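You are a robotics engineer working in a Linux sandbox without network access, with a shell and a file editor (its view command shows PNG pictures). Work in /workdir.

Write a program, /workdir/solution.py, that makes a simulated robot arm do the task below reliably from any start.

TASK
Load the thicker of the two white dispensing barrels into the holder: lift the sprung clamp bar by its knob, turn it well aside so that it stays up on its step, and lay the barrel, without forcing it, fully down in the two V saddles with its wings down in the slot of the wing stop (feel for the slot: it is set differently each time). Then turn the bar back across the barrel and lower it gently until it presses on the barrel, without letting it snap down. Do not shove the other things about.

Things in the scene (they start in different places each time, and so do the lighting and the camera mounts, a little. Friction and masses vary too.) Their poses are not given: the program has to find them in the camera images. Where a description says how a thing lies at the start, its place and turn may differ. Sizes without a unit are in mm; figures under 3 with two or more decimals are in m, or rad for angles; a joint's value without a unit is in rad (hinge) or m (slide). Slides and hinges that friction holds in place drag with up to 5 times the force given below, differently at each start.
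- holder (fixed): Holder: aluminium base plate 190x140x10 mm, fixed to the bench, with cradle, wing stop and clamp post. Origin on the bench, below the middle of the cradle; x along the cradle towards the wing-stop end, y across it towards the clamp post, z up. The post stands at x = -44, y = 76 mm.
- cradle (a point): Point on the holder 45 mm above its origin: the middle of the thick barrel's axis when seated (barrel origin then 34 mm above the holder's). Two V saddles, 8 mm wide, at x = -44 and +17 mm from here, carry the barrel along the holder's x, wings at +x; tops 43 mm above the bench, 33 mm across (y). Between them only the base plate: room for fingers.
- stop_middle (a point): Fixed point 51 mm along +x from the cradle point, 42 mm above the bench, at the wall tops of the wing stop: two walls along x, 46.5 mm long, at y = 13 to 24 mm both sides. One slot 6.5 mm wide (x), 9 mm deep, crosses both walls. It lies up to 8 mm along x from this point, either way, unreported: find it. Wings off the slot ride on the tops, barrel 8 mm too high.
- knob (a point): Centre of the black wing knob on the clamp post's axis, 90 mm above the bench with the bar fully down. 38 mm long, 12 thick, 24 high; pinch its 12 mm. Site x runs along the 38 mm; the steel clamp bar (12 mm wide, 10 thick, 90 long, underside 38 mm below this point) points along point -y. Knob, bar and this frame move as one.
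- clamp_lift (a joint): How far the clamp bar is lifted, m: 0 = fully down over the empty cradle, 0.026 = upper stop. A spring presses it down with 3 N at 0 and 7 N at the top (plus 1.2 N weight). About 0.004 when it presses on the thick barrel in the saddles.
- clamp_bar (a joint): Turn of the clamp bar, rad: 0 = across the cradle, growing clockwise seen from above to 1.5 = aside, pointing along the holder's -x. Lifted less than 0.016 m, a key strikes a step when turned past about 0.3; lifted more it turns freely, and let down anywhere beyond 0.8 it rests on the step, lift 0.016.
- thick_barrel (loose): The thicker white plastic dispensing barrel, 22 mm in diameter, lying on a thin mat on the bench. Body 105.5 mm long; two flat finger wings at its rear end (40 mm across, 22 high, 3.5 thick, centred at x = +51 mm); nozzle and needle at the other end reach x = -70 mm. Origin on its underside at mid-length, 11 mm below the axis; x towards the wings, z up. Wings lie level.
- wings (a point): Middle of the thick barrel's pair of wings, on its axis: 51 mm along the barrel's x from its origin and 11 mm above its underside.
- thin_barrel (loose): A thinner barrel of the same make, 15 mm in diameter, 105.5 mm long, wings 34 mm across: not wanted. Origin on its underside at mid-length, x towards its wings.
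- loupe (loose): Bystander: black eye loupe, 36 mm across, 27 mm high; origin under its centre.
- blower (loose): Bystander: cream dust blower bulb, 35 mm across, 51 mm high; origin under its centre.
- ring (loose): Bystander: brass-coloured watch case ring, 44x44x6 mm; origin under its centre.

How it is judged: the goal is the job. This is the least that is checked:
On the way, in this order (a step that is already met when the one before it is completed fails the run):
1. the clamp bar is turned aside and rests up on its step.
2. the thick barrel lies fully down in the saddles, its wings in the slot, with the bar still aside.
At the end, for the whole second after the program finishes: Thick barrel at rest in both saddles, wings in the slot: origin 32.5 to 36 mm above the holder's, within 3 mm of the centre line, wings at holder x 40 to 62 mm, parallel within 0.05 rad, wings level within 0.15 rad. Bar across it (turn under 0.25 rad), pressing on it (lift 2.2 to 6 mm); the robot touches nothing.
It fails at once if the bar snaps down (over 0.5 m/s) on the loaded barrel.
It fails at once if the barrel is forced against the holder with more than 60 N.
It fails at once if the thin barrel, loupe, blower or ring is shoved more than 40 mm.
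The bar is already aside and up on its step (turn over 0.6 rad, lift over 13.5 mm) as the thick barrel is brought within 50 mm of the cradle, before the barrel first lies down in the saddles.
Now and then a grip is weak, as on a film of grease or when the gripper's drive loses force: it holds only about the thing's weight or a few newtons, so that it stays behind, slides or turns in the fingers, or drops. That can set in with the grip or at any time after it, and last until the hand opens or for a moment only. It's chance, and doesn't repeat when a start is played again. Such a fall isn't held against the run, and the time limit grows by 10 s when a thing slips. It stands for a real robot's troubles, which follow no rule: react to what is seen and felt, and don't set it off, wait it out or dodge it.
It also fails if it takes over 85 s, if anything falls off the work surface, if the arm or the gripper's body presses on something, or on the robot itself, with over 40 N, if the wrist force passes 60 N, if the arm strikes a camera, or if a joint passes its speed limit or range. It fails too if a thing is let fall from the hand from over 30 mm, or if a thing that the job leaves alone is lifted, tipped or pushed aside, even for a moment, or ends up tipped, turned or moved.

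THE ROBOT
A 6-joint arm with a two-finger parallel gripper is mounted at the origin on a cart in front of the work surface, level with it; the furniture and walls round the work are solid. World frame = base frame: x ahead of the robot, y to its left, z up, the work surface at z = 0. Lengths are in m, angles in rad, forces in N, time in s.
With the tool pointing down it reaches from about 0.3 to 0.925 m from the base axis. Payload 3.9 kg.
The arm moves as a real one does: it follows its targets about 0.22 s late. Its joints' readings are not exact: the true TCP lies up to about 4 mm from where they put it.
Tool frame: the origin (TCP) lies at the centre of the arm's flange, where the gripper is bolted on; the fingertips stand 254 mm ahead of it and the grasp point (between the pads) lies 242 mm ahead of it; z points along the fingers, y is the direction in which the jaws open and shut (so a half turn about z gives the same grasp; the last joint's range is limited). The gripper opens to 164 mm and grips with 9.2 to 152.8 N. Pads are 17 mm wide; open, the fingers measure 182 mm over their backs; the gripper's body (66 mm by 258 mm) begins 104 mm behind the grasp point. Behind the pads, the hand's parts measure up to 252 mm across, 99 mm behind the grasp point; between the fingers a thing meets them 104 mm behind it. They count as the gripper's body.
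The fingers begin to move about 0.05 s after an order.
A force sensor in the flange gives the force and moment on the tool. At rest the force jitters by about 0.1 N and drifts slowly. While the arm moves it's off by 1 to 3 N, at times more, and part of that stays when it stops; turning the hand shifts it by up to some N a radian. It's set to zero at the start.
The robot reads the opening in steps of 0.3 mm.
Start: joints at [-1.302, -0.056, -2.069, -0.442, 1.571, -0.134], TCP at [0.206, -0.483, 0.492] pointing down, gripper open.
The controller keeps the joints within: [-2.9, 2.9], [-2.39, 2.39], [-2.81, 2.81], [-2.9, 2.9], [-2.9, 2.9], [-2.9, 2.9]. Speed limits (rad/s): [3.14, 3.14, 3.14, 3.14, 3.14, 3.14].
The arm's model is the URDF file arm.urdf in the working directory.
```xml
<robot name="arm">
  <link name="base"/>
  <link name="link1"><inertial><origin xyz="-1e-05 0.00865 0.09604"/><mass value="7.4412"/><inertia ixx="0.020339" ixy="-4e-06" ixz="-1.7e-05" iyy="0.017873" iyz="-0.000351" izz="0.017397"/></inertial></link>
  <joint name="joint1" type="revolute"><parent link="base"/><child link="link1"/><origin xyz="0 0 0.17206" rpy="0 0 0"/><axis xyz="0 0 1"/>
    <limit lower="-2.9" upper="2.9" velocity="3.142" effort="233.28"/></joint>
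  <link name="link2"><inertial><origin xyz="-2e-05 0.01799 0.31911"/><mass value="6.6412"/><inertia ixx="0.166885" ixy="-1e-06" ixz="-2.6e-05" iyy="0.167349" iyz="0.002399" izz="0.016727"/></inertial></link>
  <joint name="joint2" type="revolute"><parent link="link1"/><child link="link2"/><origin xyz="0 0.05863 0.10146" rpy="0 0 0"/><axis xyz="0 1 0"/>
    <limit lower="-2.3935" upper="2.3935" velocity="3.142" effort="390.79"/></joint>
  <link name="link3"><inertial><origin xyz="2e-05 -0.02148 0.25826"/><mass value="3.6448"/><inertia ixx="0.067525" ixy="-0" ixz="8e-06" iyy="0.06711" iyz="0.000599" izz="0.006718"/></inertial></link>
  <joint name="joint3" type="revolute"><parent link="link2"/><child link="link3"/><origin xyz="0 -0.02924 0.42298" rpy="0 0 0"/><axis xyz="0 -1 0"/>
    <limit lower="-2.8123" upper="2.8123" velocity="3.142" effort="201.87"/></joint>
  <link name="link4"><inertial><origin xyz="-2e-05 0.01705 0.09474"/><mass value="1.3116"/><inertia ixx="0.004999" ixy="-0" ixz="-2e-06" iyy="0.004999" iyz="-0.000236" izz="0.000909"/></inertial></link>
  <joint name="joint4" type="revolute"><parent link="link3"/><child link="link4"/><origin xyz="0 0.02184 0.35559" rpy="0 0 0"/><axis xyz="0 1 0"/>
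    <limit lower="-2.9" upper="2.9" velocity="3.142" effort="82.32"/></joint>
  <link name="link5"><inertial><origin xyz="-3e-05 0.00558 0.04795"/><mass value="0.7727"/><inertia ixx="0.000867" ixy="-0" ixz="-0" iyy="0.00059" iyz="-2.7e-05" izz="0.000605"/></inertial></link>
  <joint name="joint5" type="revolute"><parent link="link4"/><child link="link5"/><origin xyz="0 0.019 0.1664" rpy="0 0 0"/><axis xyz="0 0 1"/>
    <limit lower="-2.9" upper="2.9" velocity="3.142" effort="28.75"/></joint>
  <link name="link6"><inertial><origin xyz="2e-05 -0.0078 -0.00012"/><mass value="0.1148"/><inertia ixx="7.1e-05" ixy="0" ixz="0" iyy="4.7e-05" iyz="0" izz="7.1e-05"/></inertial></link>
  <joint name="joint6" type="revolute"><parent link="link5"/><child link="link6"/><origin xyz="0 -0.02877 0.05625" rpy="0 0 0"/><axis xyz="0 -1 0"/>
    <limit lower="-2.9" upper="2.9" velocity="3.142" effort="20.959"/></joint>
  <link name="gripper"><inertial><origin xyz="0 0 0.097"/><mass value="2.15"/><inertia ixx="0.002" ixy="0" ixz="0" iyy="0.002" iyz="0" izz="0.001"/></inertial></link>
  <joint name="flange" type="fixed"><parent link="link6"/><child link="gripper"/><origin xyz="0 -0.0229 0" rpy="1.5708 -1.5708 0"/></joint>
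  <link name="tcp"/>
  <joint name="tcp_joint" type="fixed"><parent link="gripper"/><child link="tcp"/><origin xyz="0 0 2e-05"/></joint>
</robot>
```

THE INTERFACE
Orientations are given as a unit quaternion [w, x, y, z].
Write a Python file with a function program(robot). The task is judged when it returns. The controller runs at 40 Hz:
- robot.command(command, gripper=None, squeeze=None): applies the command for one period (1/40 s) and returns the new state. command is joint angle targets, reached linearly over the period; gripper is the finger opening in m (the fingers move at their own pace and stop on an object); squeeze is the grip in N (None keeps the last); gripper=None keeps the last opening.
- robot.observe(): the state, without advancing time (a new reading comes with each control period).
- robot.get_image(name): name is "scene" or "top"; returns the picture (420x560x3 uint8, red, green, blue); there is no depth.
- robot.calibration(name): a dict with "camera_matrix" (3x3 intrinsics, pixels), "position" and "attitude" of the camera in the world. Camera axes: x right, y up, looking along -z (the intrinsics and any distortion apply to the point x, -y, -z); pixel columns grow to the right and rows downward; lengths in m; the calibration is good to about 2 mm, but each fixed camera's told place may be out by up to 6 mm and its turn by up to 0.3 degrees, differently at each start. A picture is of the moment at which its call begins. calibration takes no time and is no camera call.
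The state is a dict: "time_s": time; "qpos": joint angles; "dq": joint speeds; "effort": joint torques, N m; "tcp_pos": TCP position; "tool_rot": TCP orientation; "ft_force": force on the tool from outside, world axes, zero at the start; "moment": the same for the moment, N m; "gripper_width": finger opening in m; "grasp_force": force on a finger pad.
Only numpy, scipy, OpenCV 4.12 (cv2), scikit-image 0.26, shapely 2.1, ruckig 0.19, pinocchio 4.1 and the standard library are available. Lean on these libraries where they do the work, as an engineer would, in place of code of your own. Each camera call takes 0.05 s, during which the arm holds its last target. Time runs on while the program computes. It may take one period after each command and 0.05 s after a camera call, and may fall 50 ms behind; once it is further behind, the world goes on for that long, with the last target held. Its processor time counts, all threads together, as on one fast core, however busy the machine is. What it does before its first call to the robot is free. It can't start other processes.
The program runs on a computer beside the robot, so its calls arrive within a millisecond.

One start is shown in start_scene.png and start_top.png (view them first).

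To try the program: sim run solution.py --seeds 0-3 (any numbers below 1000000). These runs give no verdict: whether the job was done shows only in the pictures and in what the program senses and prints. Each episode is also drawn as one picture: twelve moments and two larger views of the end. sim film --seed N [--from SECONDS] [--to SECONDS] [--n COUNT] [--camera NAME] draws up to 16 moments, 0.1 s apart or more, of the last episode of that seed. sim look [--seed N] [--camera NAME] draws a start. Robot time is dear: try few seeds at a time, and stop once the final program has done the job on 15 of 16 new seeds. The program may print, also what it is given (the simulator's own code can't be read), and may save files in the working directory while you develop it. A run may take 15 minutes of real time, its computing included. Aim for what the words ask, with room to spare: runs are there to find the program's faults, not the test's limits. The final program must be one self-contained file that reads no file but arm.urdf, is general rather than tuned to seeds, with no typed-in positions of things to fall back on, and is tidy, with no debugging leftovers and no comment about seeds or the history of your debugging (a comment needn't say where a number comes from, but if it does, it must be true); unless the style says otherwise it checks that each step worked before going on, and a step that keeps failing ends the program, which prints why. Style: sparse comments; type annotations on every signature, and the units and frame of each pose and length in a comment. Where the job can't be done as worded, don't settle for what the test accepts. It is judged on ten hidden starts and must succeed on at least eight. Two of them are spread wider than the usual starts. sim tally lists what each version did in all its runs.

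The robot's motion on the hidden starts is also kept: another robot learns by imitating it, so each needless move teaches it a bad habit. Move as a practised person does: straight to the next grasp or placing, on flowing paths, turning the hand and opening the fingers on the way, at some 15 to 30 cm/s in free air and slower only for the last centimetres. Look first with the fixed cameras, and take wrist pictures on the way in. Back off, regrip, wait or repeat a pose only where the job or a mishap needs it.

View /workdir/start_scene.png

View /workdir/start_top.png

```bash
cd /workdir; ls -la; sim --help; sim run --help; sim look --help; sim film --help; nproc; which python python3; python3 -c "import cv2,pinocchio,ruckig,matplotlib"
```

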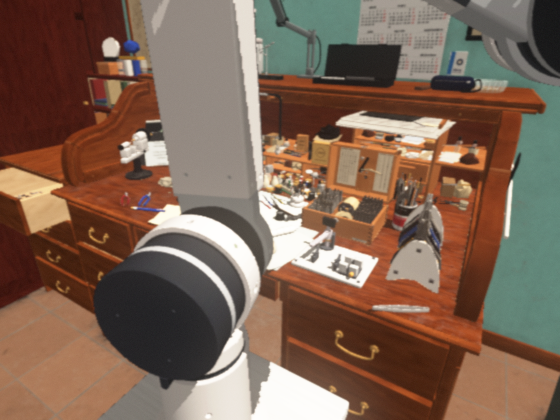

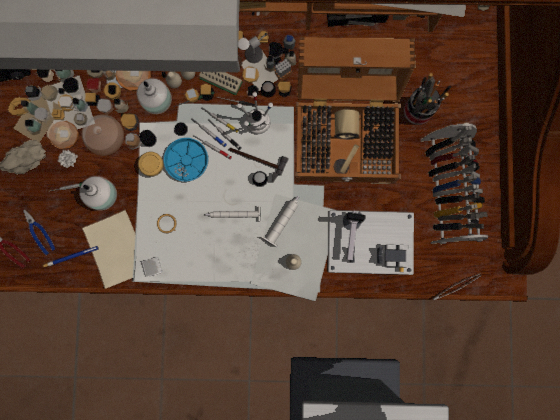

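```text
total 740
drwxr-xr-x  3 agent agent   4096 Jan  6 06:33 .
drwxr-xr-x 23 root  root    4096 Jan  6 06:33 ..
-rw-r--r--  1 agent agent   3056 Jan  1  1970 arm.urdf
drwxr-xr-x  2 agent agent   4096 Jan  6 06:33 pics
-rw-r--r--  1 agent agent 342654 Jan  1  1970 start_scene.png
-rw-r--r--  1 agent agent 395704 Jan  1  1970 start_top.png
usage: sim [-h] {run,look,film,tally} ...

positional arguments:
  {run,look,film,tally}

options:
  -h, --help            show this help message and exit
usage: sim run [-h] [--seeds SEEDS] [--film] program

positional arguments:
  program

options:
  -h, --help     show this help message and exit
  --seeds SEEDS
  --film
usage: sim look [-h] [--seed SEED] [--camera CAMERA]

options:
  -h, --help       show this help message and exit
  --seed SEED
  --camera CAMERA
usage: sim film [-h] [--seed SEED] [--from START] [--to STOP] [--n N]
                [--camera CAMERA]

options:
  -h, --help       show this help message and exit
  --seed SEED
  --from START
  --to STOP
  --n N
  --camera CAMERA
4
/bin/python
/bin/python3
Traceback (most recent call last):
  File "<string>", line 1, in <module>
    import cv2,pinocchio,ruckig,matplotlib
ModuleNotFoundError: No module named 'matplotlib'
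```

```bash
cd /workdir; ls pics; cat > grab.py <<'E'
import numpy as np, cv2, pickle, os, time
def program(robot):
    s=robot.observe()
    d={'s':s}
    for n in('top','scene'):
        d[n]=[robot.get_image(n) for _ in range(3)]; d[n+'_cal']=robot.calibration(n)
    os.makedirs('data',exist_ok=True)
    k=len([f for f in os.listdir('data') if f.endswith('pkl')])
    pickle.dump(d,open(f'data/g{k:03d}_{os.getpid()}.pkl','wb'))
    print(k,s,d['top_cal'],d['scene_cal'])
E
time sim run grab.py --seeds 0-1; ls data pics; time sim look --seed 2 --camera top; sim tally
```

```text
seed 0: ran (1.6 s)
  peaks (forces smoothed over 0.04 s; joint_speed as a share of its limit): {'wrist_N': 0.04, 'joint_speed': 0.0}
  printed:
    1 {'time_s': 0.0, 'qpos': array([-1.30220306, -0.05623473, -2.06895539, -0.44137327,  1.57079997,
           -0.13420871]), 'dq': array([ 1.67249912e-03, -1.43408036e-03, -2.46356572e-03, -8.48522017e-04,
           -2.65799029e-03,  8.94627835e-05]), 'effort': array([ 2.27998933e-02, -3.14405909e+01,  3.31805280e+01, -7.82225598e+00,
           -5.62512609e-03,  1.15068457e-02]), 'tcp_pos': array([ 0.20578067, -0.48298465,  0.49194005]), 'tool_rot': array([-1.82678951e-04,  8.34265394e-01, -5.51363017e-01, -2.06273171e-04]), 'ft_force': array([0., 0., 0.]), 'moment': array([-4.40678449e-05, -6.20048656e-04,  3.75073880e-04]), 'grasp_force': 0.0, 'gripper_width': 0.164052} {'camera_matrix': array([[617.39327463,   0.        , 279.26560716],
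           [  0.        , 617.39327463, 220.35053807],
           [  0.        ,   0.        ,   1.        ]]), 'position': array([0.43153334, 0.2407773 , 1.39107061]), 'attitude': array([ 0.70737292,  0.03098687, -0.03210136, -0.70543098])} {'camera_matrix': array([[341.44418347,   0.        , 278.82714226],
           [  0.        , 341.44418347, 205.56221236],
           [  0.        ,   0.        ,   1.        ]]), 'position': array([-0.23493305, -0.26615227,  0.51034471]), 'attitude': array([ 0.7335205 ,  0.46930341, -0.25042392, -0.42307191])}
seed 1: ran (1.6 s)
  peaks (forces smoothed over 0.04 s; joint_speed as a share of its limit): {'wrist_N': 0.04, 'joint_speed': 0.0}
  printed:
    0 {'time_s': 0.0, 'qpos': array([-1.30219906, -0.05623106, -2.06896097, -0.44137726,  1.5708011 ,
           -0.13419813]), 'dq': array([-0.00059684,  0.00016565, -0.00197955,  0.00038069,  0.00365688,
            0.00295285]), 'effort': array([ 2.90073395e-02, -3.14781273e+01,  3.31946956e+01, -7.81800494e+00,
            2.60066383e-02,  2.67133913e-02]), 'tcp_pos': array([ 0.20578262, -0.48298368,  0.491936  ]), 'tool_rot': array([-1.84835085e-04,  8.34263578e-01, -5.51365763e-01, -2.07884636e-04]), 'ft_force': array([0., 0., 0.]), 'moment': array([0.00718672, 0.00479087, 0.00270803]), 'grasp_force': 0.0, 'gripper_width': 0.164052} {'camera_matrix': array([[617.39327463,   0.        , 279.26560716],
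           [  0.        , 617.39327463, 220.35053807],
           [  0.        ,   0.        ,   1.        ]]), 'position': array([0.43130957, 0.23008671, 1.38658686]), 'attitude': array([-0.69994832, -0.02076942,  0.02496587,  0.71345475])} {'camera_matrix': array([[341.44418347,   0.        , 278.82714226],
           [  0.        , 341.44418347, 205.56221236],
           [  0.        ,   0.        ,   1.        ]]), 'position': array([-0.21876195, -0.24776744,  0.51301386]), 'attitude': array([ 0.7383945 ,  0.4663901 , -0.25814093, -0.41305822])}
2 run
data:
g000_934.pkl
g001_933.pkl

pics:
picture: /workdir/pics/look_1.png
version 1, grab.py: 2 runs, on seeds 0-1; peak wrist force 0 N, highest fall 0 mm, largest shift of a thing to be left alone 0 mm
The program as it stands hasn't run.

real	0m7.560s
user	0m0.025s
sys	0m0.004s

real	0m2.890s
user	0m0.017s
sys	0m0.012s
```

```bash
cd /workdir; rm data/*; cat > grab.py <<'E'
import numpy as np, cv2, pickle, os, time
def program(robot):
    s=robot.observe()
    d={'s':s}
    for n in('top','scene'):
        d[n]=[robot.get_image(n) for _ in range(3)]; d[n+'_cal']=robot.calibration(n)
    k='%06d'%(int(abs(d['top_cal']['position'][0])*1e9)%1000000)
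    pickle.dump(d,open(f'data/k{k}.pkl','wb'))
    print('KEY',k)
E
sim run grab.py --seeds 0-15 > g.log; python - <<'E'
import re,os
t=open('g.log').read()
for s,k in re.findall(r'seed (\d+):.*?KEY (\d+)',t,re.S): os.rename(f'data/k{k}.pkl',f'data/s{int(s)}.pkl')
import pickle,cv2,numpy as np
T=[];S=[]
for i in range(16):
    d=pickle.load(open(f'data/s{i}.pkl','rb'))
    T.append(cv2.resize(d['top'][0][90:320,110:470,::-1],None,fx=1.35,fy=1.35,interpolation=cv2.INTER_CUBIC)); S.append(d['scene'][0][130:330,160:460,::-1])
    print(i,d['top_cal']['position'].round(3),d['scene_cal']['position'].round(3),np.std(d['top'][0].astype(float)-d['top'][1]))
cv2.imwrite('t.png',np.vstack([np.hstack(T[i:i+4]) for i in range(0,16,4)]))
cv2.imwrite('s.png',np.vstack([np.hstack(S[i:i+4]) for i in range(0,16,4)]))
d=pickle.load(open(f'data/s0.pkl','rb'))
cv2.imwrite('z.png',cv2.resize(np.mean(d['top'],0).astype(np.uint8)[160:310,190:440,::-1],None,fx=6,fy=6,interpolation=cv2.INTER_CUBIC))
cv2.imwrite('z2.png',cv2.resize(np.mean(d['scene'],0).astype(np.uint8)[190:310,240:420,::-1],None,fx=7,fy=7,interpolation=cv2.INTER_CUBIC))
E
```

View /workdir/t.png

View /workdir/s.png

View /workdir/z.png

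View /workdir/z2.png

```text
0 [0.432 0.241 1.391] [-0.235 -0.266  0.51 ] 3.478762061331237
1 [0.431 0.23  1.387] [-0.219 -0.248  0.513] 3.5735118097105736
2 [0.418 0.223 1.415] [-0.24  -0.266  0.519] 3.492845302815779
3 [0.433 0.222 1.41 ] [-0.23  -0.255  0.523] 3.547905390196211
4 [0.433 0.228 1.383] [-0.224 -0.244  0.535] 3.5153411955238014
5 [0.408 0.228 1.413] [-0.228 -0.238  0.512] 3.5967882215343776
6 [0.416 0.21  1.414] [-0.217 -0.238  0.536] 3.4796698061453206
7 [0.433 0.239 1.383] [-0.249 -0.259  0.507] 3.6391541354569745
8 [0.407 0.235 1.405] [-0.25  -0.247  0.53 ] 3.491658876553272
9 [0.406 0.224 1.41 ] [-0.238 -0.234  0.511] 3.5583331932827638
10 [0.421 0.225 1.417] [-0.248 -0.245  0.509] 3.3320035626320204
11 [0.409 0.227 1.385] [-0.248 -0.242  0.531] 3.6056581081583996
12 [0.413 0.221 1.416] [-0.219 -0.251  0.526] 3.554173618546735
13 [0.432 0.214 1.393] [-0.23  -0.248  0.512] 3.334457295808481
14 [0.408 0.224 1.385] [-0.229 -0.251  0.509] 3.5290137446545953
15 [0.411 0.213 1.384] [-0.254 -0.253  0.507] 3.3074942985933706
```

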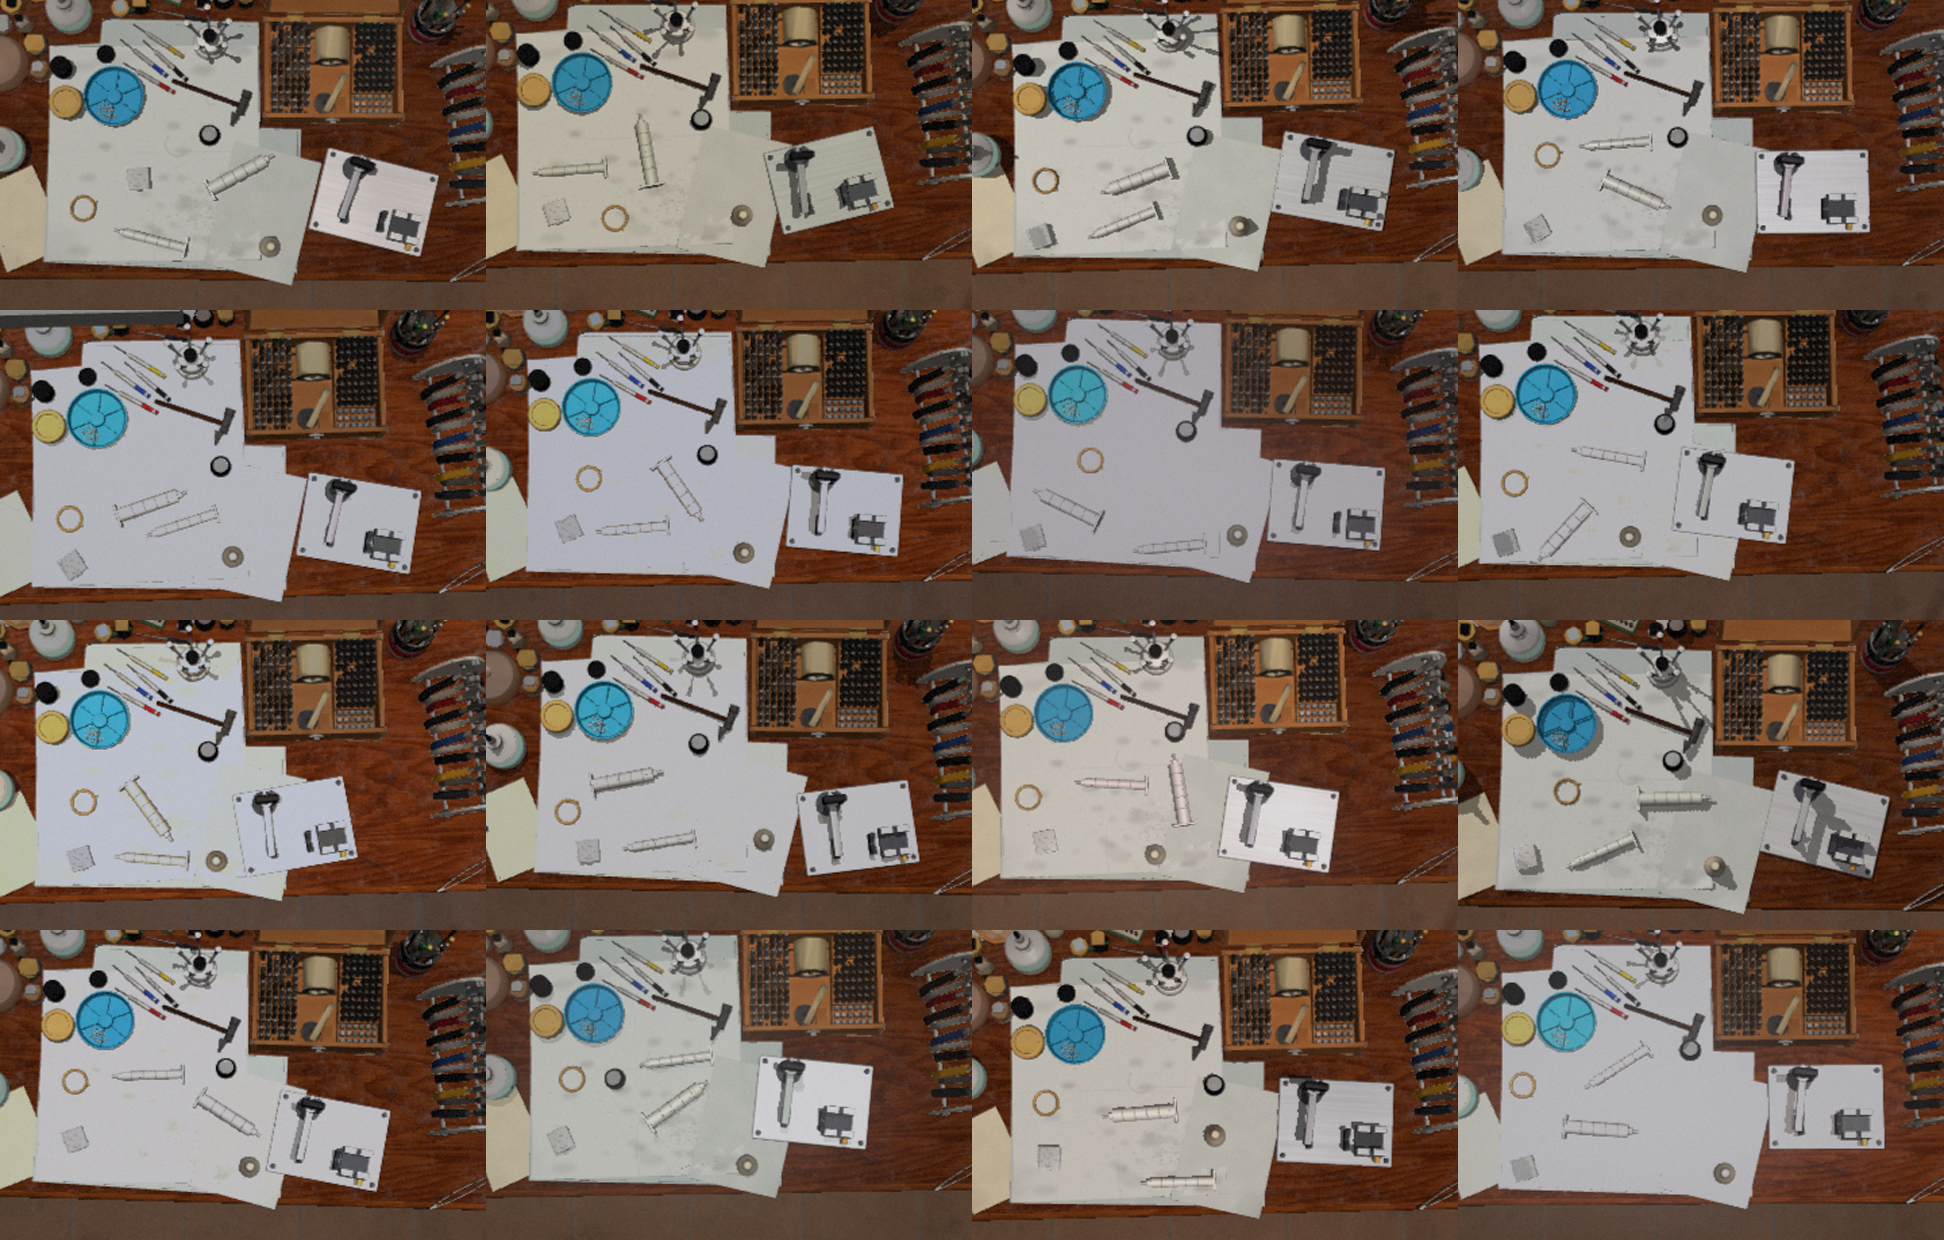

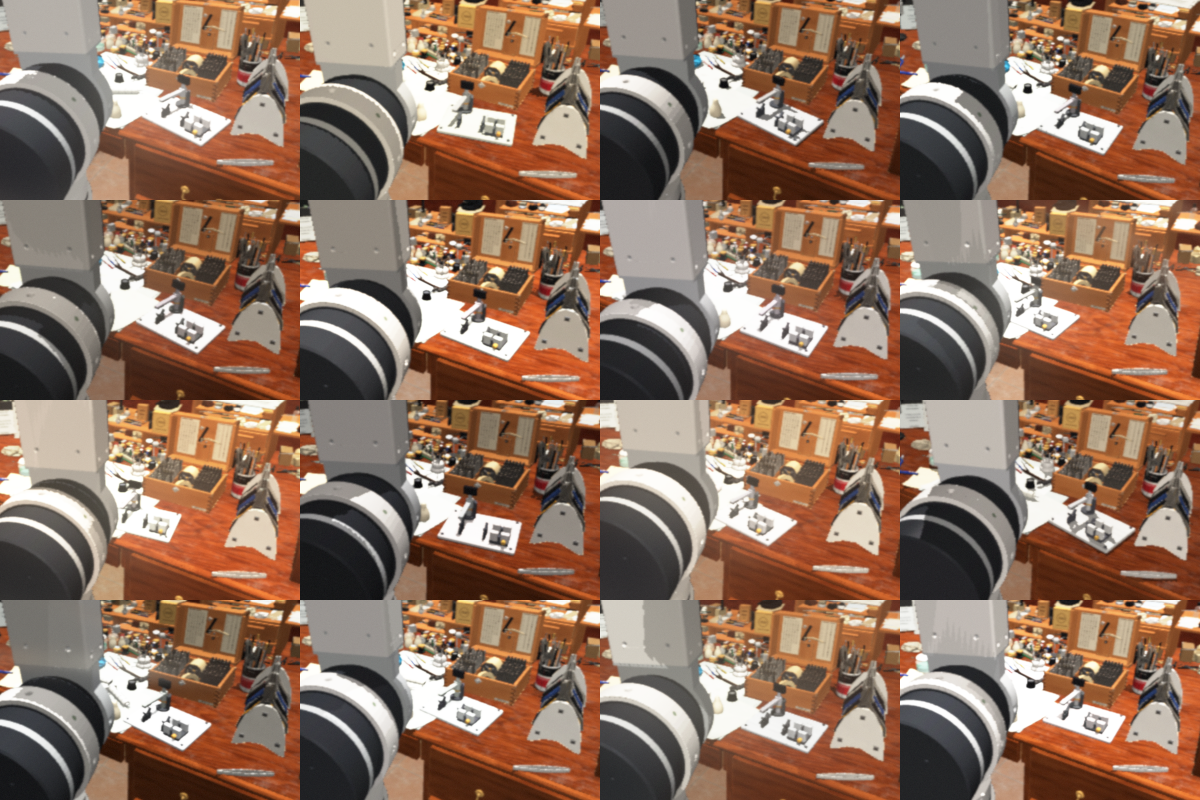

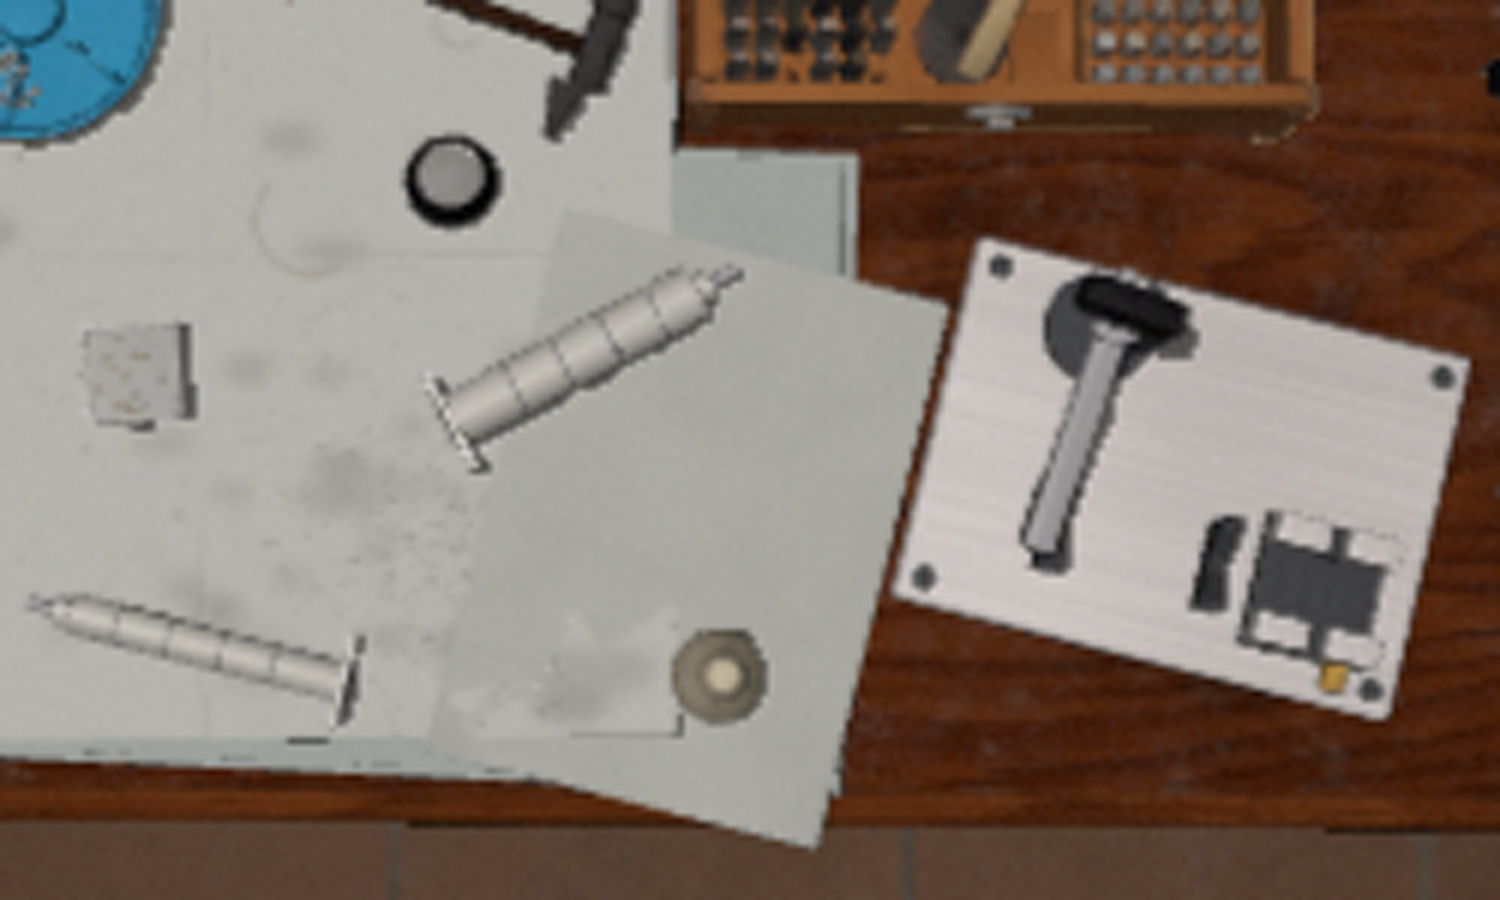

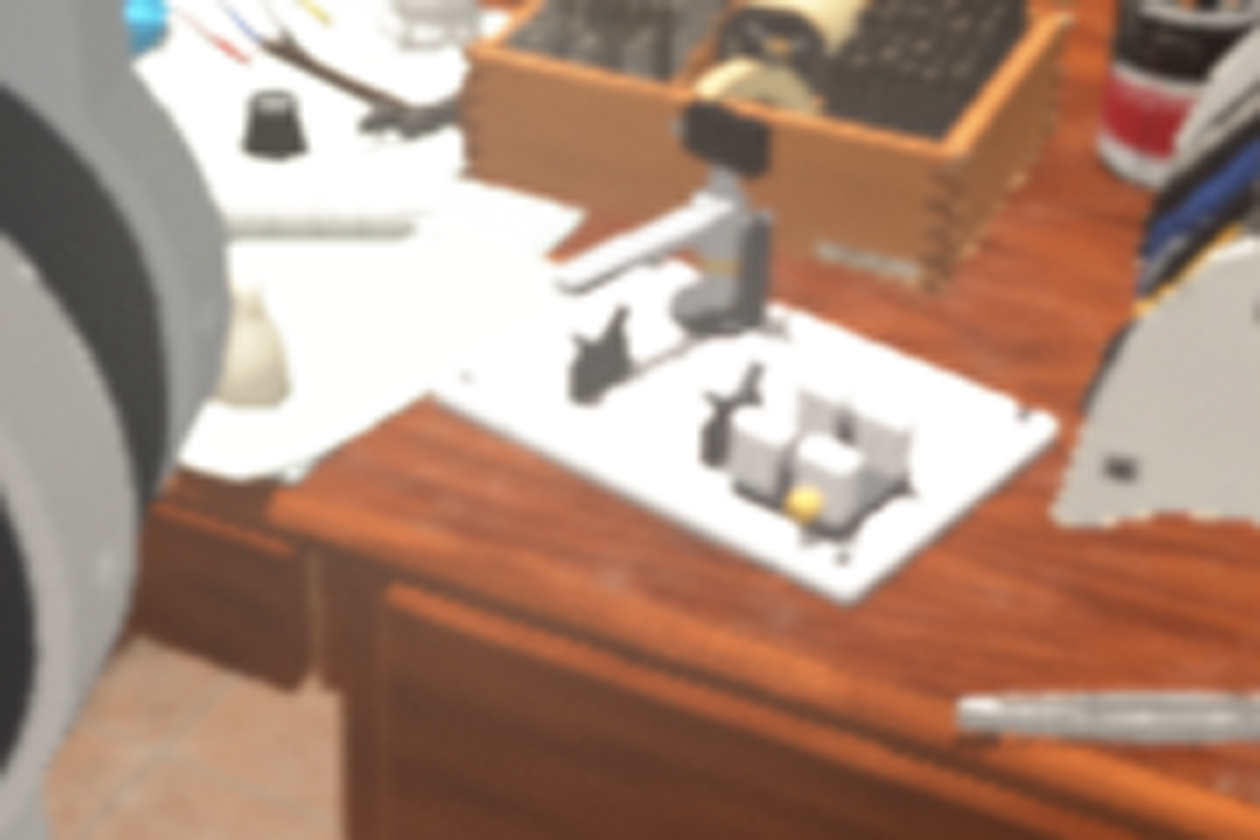

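```bash
cd /workdir; cat > dv.py <<'E'
import pickle,cv2,numpy as np
from scipy.spatial.transform import Rotation as R
def load(i): return pickle.load(open(f'data/s{i}.pkl','rb'))
def proj(cal,P):
    Rm=R.from_quat(cal['attitude'],scalar_first=True).as_matrix()
    c=(P-cal['position'])@Rm*[1,-1,-1]
    u=c@cal['camera_matrix'].T
    return u[...,:2]/u[...,2:]
def ortho(img,cal,x0,y0,yaw,z,xr,yr,res):
    a=np.arange(xr[0],xr[1],res);b=np.arange(yr[1],yr[0],-res)
    A,B=np.meshgrid(a,b);c,s=np.cos(yaw),np.sin(yaw)
    P=np.stack([x0+c*A-s*B,y0+s*A+c*B,A*0+z],-1)
    u=proj(cal,P).astype(np.float32)
    return cv2.remap(img,u[...,0],u[...,1],cv2.INTER_CUBIC)
E
python - <<'E'
from dv import *
T=[]
for i in (4,5,6,7,11,15):
    d=load(i);im=np.mean(d['top'],0).astype(np.uint8)
    o=ortho(im,d['top_cal'],0.45,0.2,-np.pi/2,0.011,(-.27,.33),(-.15,.15),0.0006)
    T.append(o[...,::-1])
cv2.imwrite('z.png',np.vstack([np.hstack(T[i:i+2]) for i in (0,2,4)]))
E
```

View /workdir/z.png

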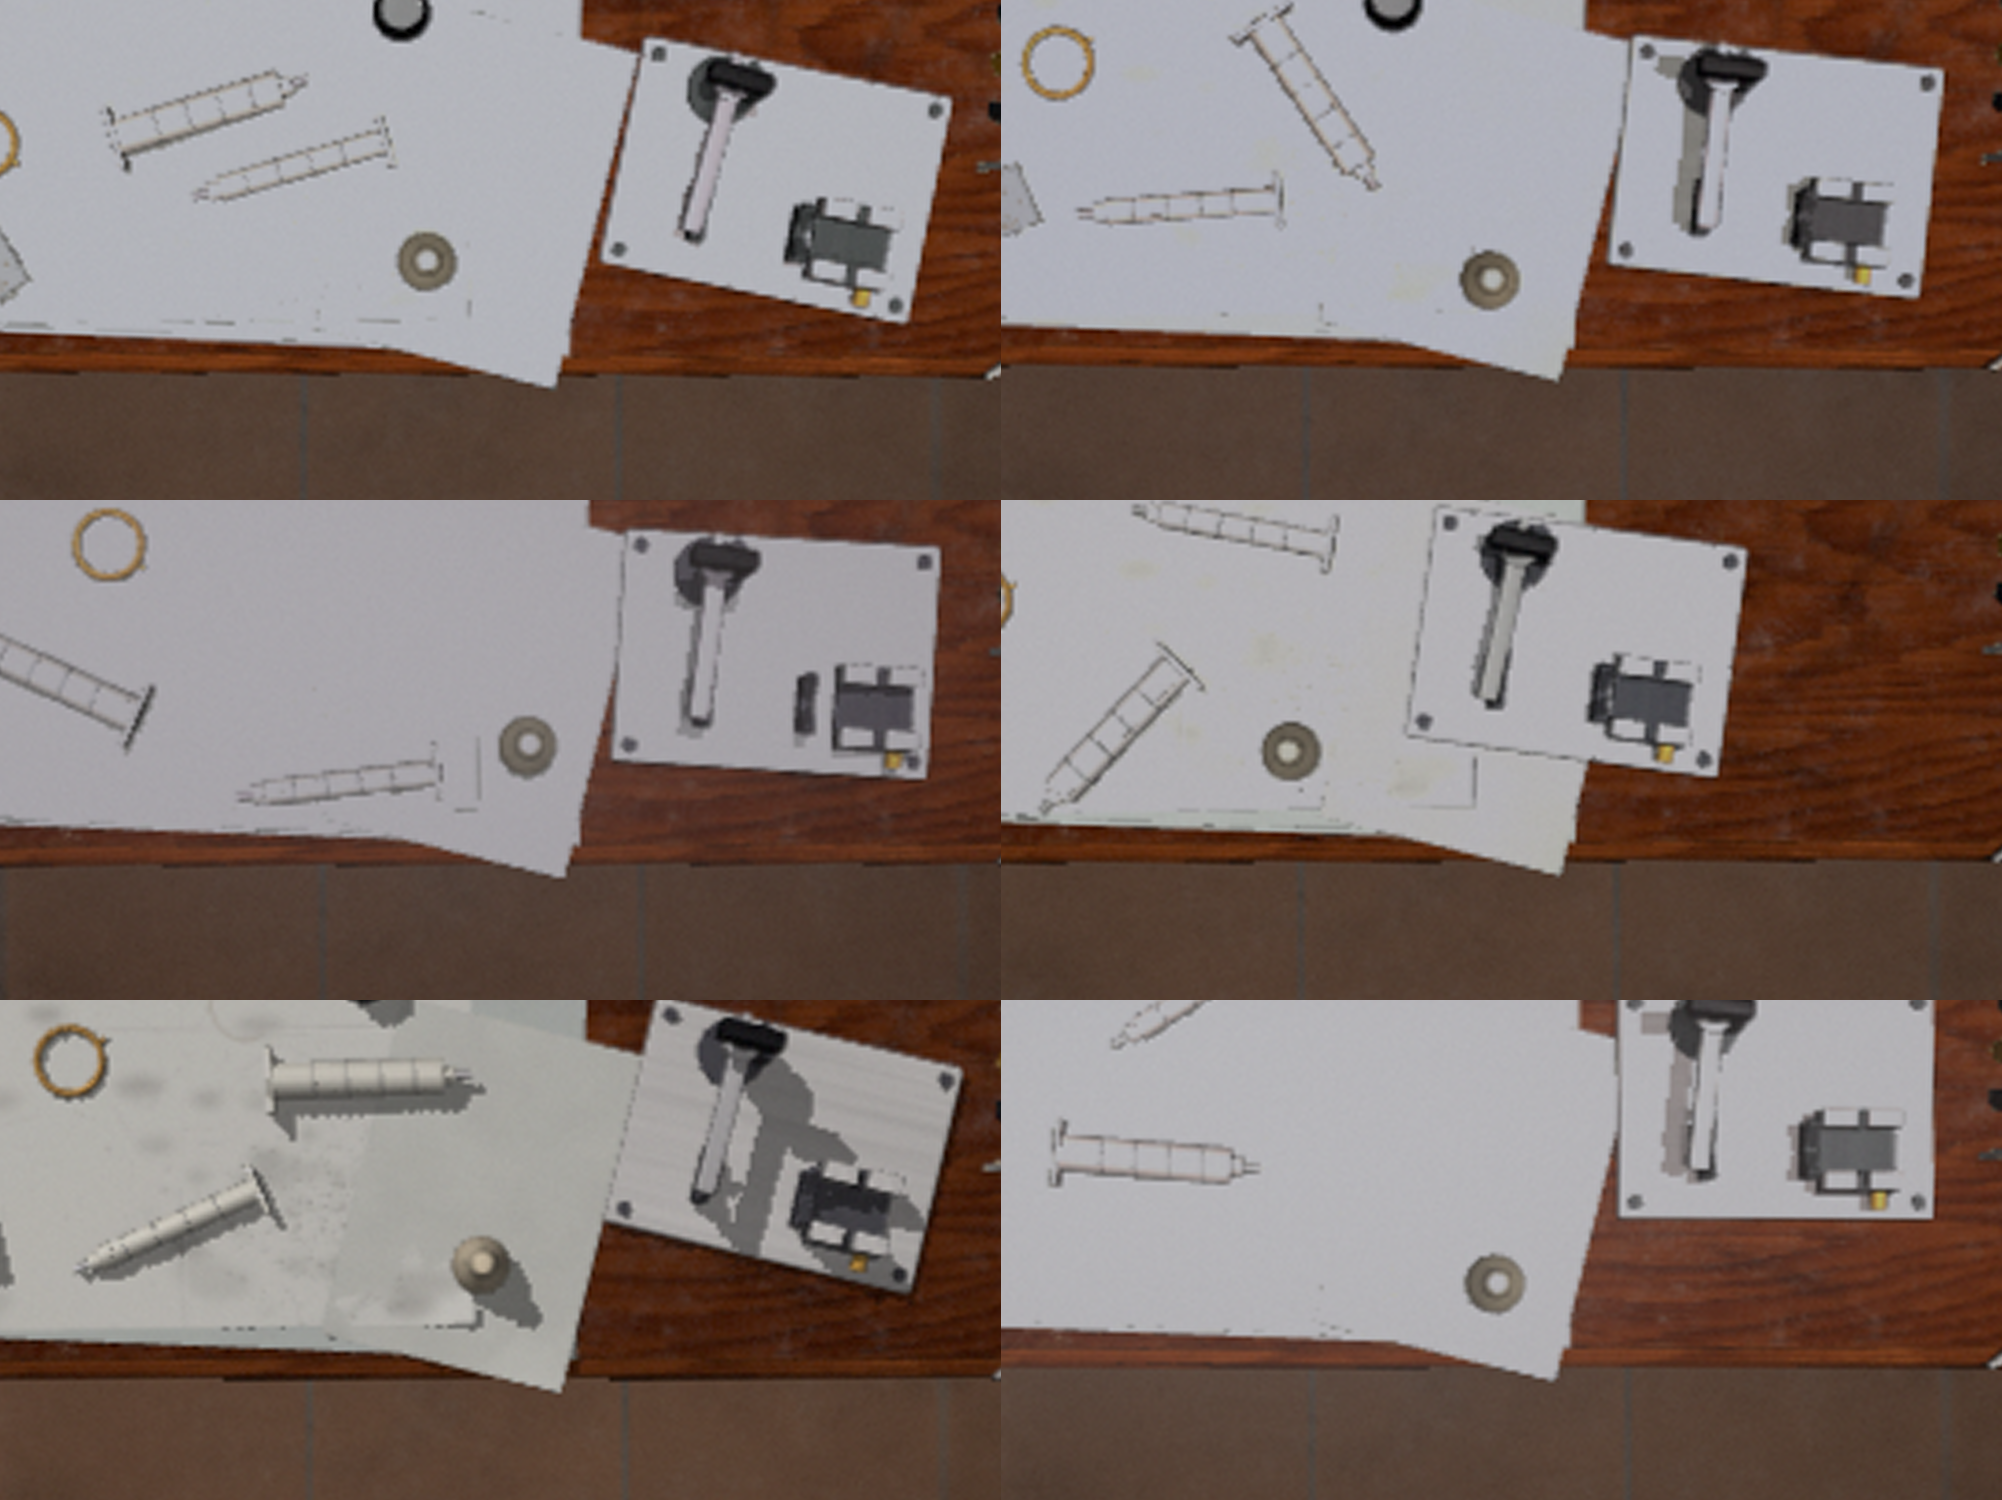

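```bash
cd /workdir; cat > h1.py <<'E'
from dv import *
import itertools
from scipy import ndimage as ni
def screws(d):
    im=np.mean(d['top'],0).astype(np.float32);cal=d['top_cal']
    res=.001
    g=ortho(im.mean(2),cal,0.55,0.15,-np.pi/2,0.011,(-.4,.4),(-.25,.25),res)
    L=np.log(np.maximum(g,5)+10)
    bh=cv2.morphologyEx(L,cv2.MORPH_BLACKHAT,cv2.getStructuringElement(cv2.MORPH_ELLIPSE,(13,13)))
    r=cv2.GaussianBlur(L,(0,0),4)-cv2.GaussianBlur(L,(0,0),2.2)
    r*=cv2.dilate(g,np.ones((15,15)))>100
    pk=np.argwhere((r==ni.maximum_filter(r,9))&(r>.08))[:,::-1].astype(float)
    best=None
    from scipy.spatial import cKDTree
    t=cKDTree(pk)
    for i,j in t.query_pairs(173):
        v=pk[j]-pk[i];l=np.hypot(*v)
        if abs(l-170)>3: continue
        for sg in(1,-1):
            n=sg*np.array([-v[1],v[0]])/l*120
            dd,k=t.query([pk[i]+n,pk[j]+n])
            if dd.max()<3:
                q=pk[[i,j,*k]];c=q.mean(0).astype(int)
                s=np.median(g[c[1]-40:c[1]+40,c[0]-40:c[0]+40])-20*dd.sum()/3
                if best is None or s>best[0]:best=(s,q)
    q=best[1]
    out=[]
    for x,y in q.astype(int):
        w=r[y-4:y+5,x-4:x+5];w=np.maximum(w-.5*w.max(),0);cy,cx=ni.center_of_mass(w)
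        out.append([0.55+.25-(y-4+cy)*res,0.15-(-.4+(x-4+cx)*res)])
    out=np.array(out);c=out.mean(0)
    M=np.array([[sx*.085,sy*.06] for sx in(1,-1) for sy in(1,-1)])
    loc=np.c_[-(out-c)[:,1],(out-c)[:,0]]
    Mm=np.sign(loc)*[.085,.06]
    z=((out-c)@[1,1j]*np.conj(Mm@[1,1j])).sum()/(Mm**2).sum()
    return c,np.angle(z),abs(z),np.abs((out-c)@[1,1j]-z*(Mm@[1,1j])).max()
if __name__=='__main__':
  A={z:[] for z in(.01,.042,.102)}
  for i in range(16):
    d=load(i);c,yaw,s,e=screws(d);print(i,c.round(4),round(yaw+np.pi/2,3),round(s,4),round(e*1e3,2))
    for z in A:A[z].append(ortho(np.mean(d['top'],0).astype(np.float32),d['top_cal'],*c,yaw,z,(-.11,.11),(-.09,.09),.00025))
  o=[]
  for z in A:
    m=np.clip(np.mean(A[z],0)*1.2,0,255).astype(np.uint8)[...,::-1].copy()
    m[::40,::4]=(0,0,255);m[::4,::40]=(0,0,255);m[360,:]=m[:,440]=(0,255,0);o.append(m)
  o.append(cv2.resize(np.vstack([np.hstack([a[320:720,480:880,::-1] for a in A[.042][k:k+4]]) for k in(0,4,8,12)]).clip(0,255).astype(np.uint8),(880,720),interpolation=cv2.INTER_AREA))
  cv2.imwrite('z.png',np.vstack([np.hstack(o[:2]),np.hstack(o[2:])]))
E
python h1.py
```

View /workdir/z.png

```text
0 [ 0.5137 -0.0023] -0.246 0.9992 0.18
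1 [0.6575 0.2966] 0.067 0.8215 61.04
2 [0.5253 0.0027] -0.207 0.9983 0.22
3 [0.5067 0.0149] -0.001 0.9978 0.32
4 [0.4924 0.0042] -0.202 0.9923 0.16
5 [0.5006 0.0052] -0.11 0.9918 0.22
6 [0.5082 0.0043] -0.059 0.9978 0.26
7 [0.5155 0.1249] -0.134 0.9961 0.5
8 [0.4956 0.1059] 0.142 0.9983 0.12
9 [0.4965 0.0026] 0.137 0.9964 0.32
10 [0.4872 0.0751] -0.177 0.9958 0.28
11 [0.6338 0.3263] -0.13 0.8189 60.46
12 [0.4904 0.0515] -0.165 0.9948 0.2
13 [0.5343 0.0726] -0.121 0.9971 0.4
14 [0.5271 0.0103] -0.075 0.9972 0.25
15 [0.5389 0.0054] -0.0 0.995 0.33
```

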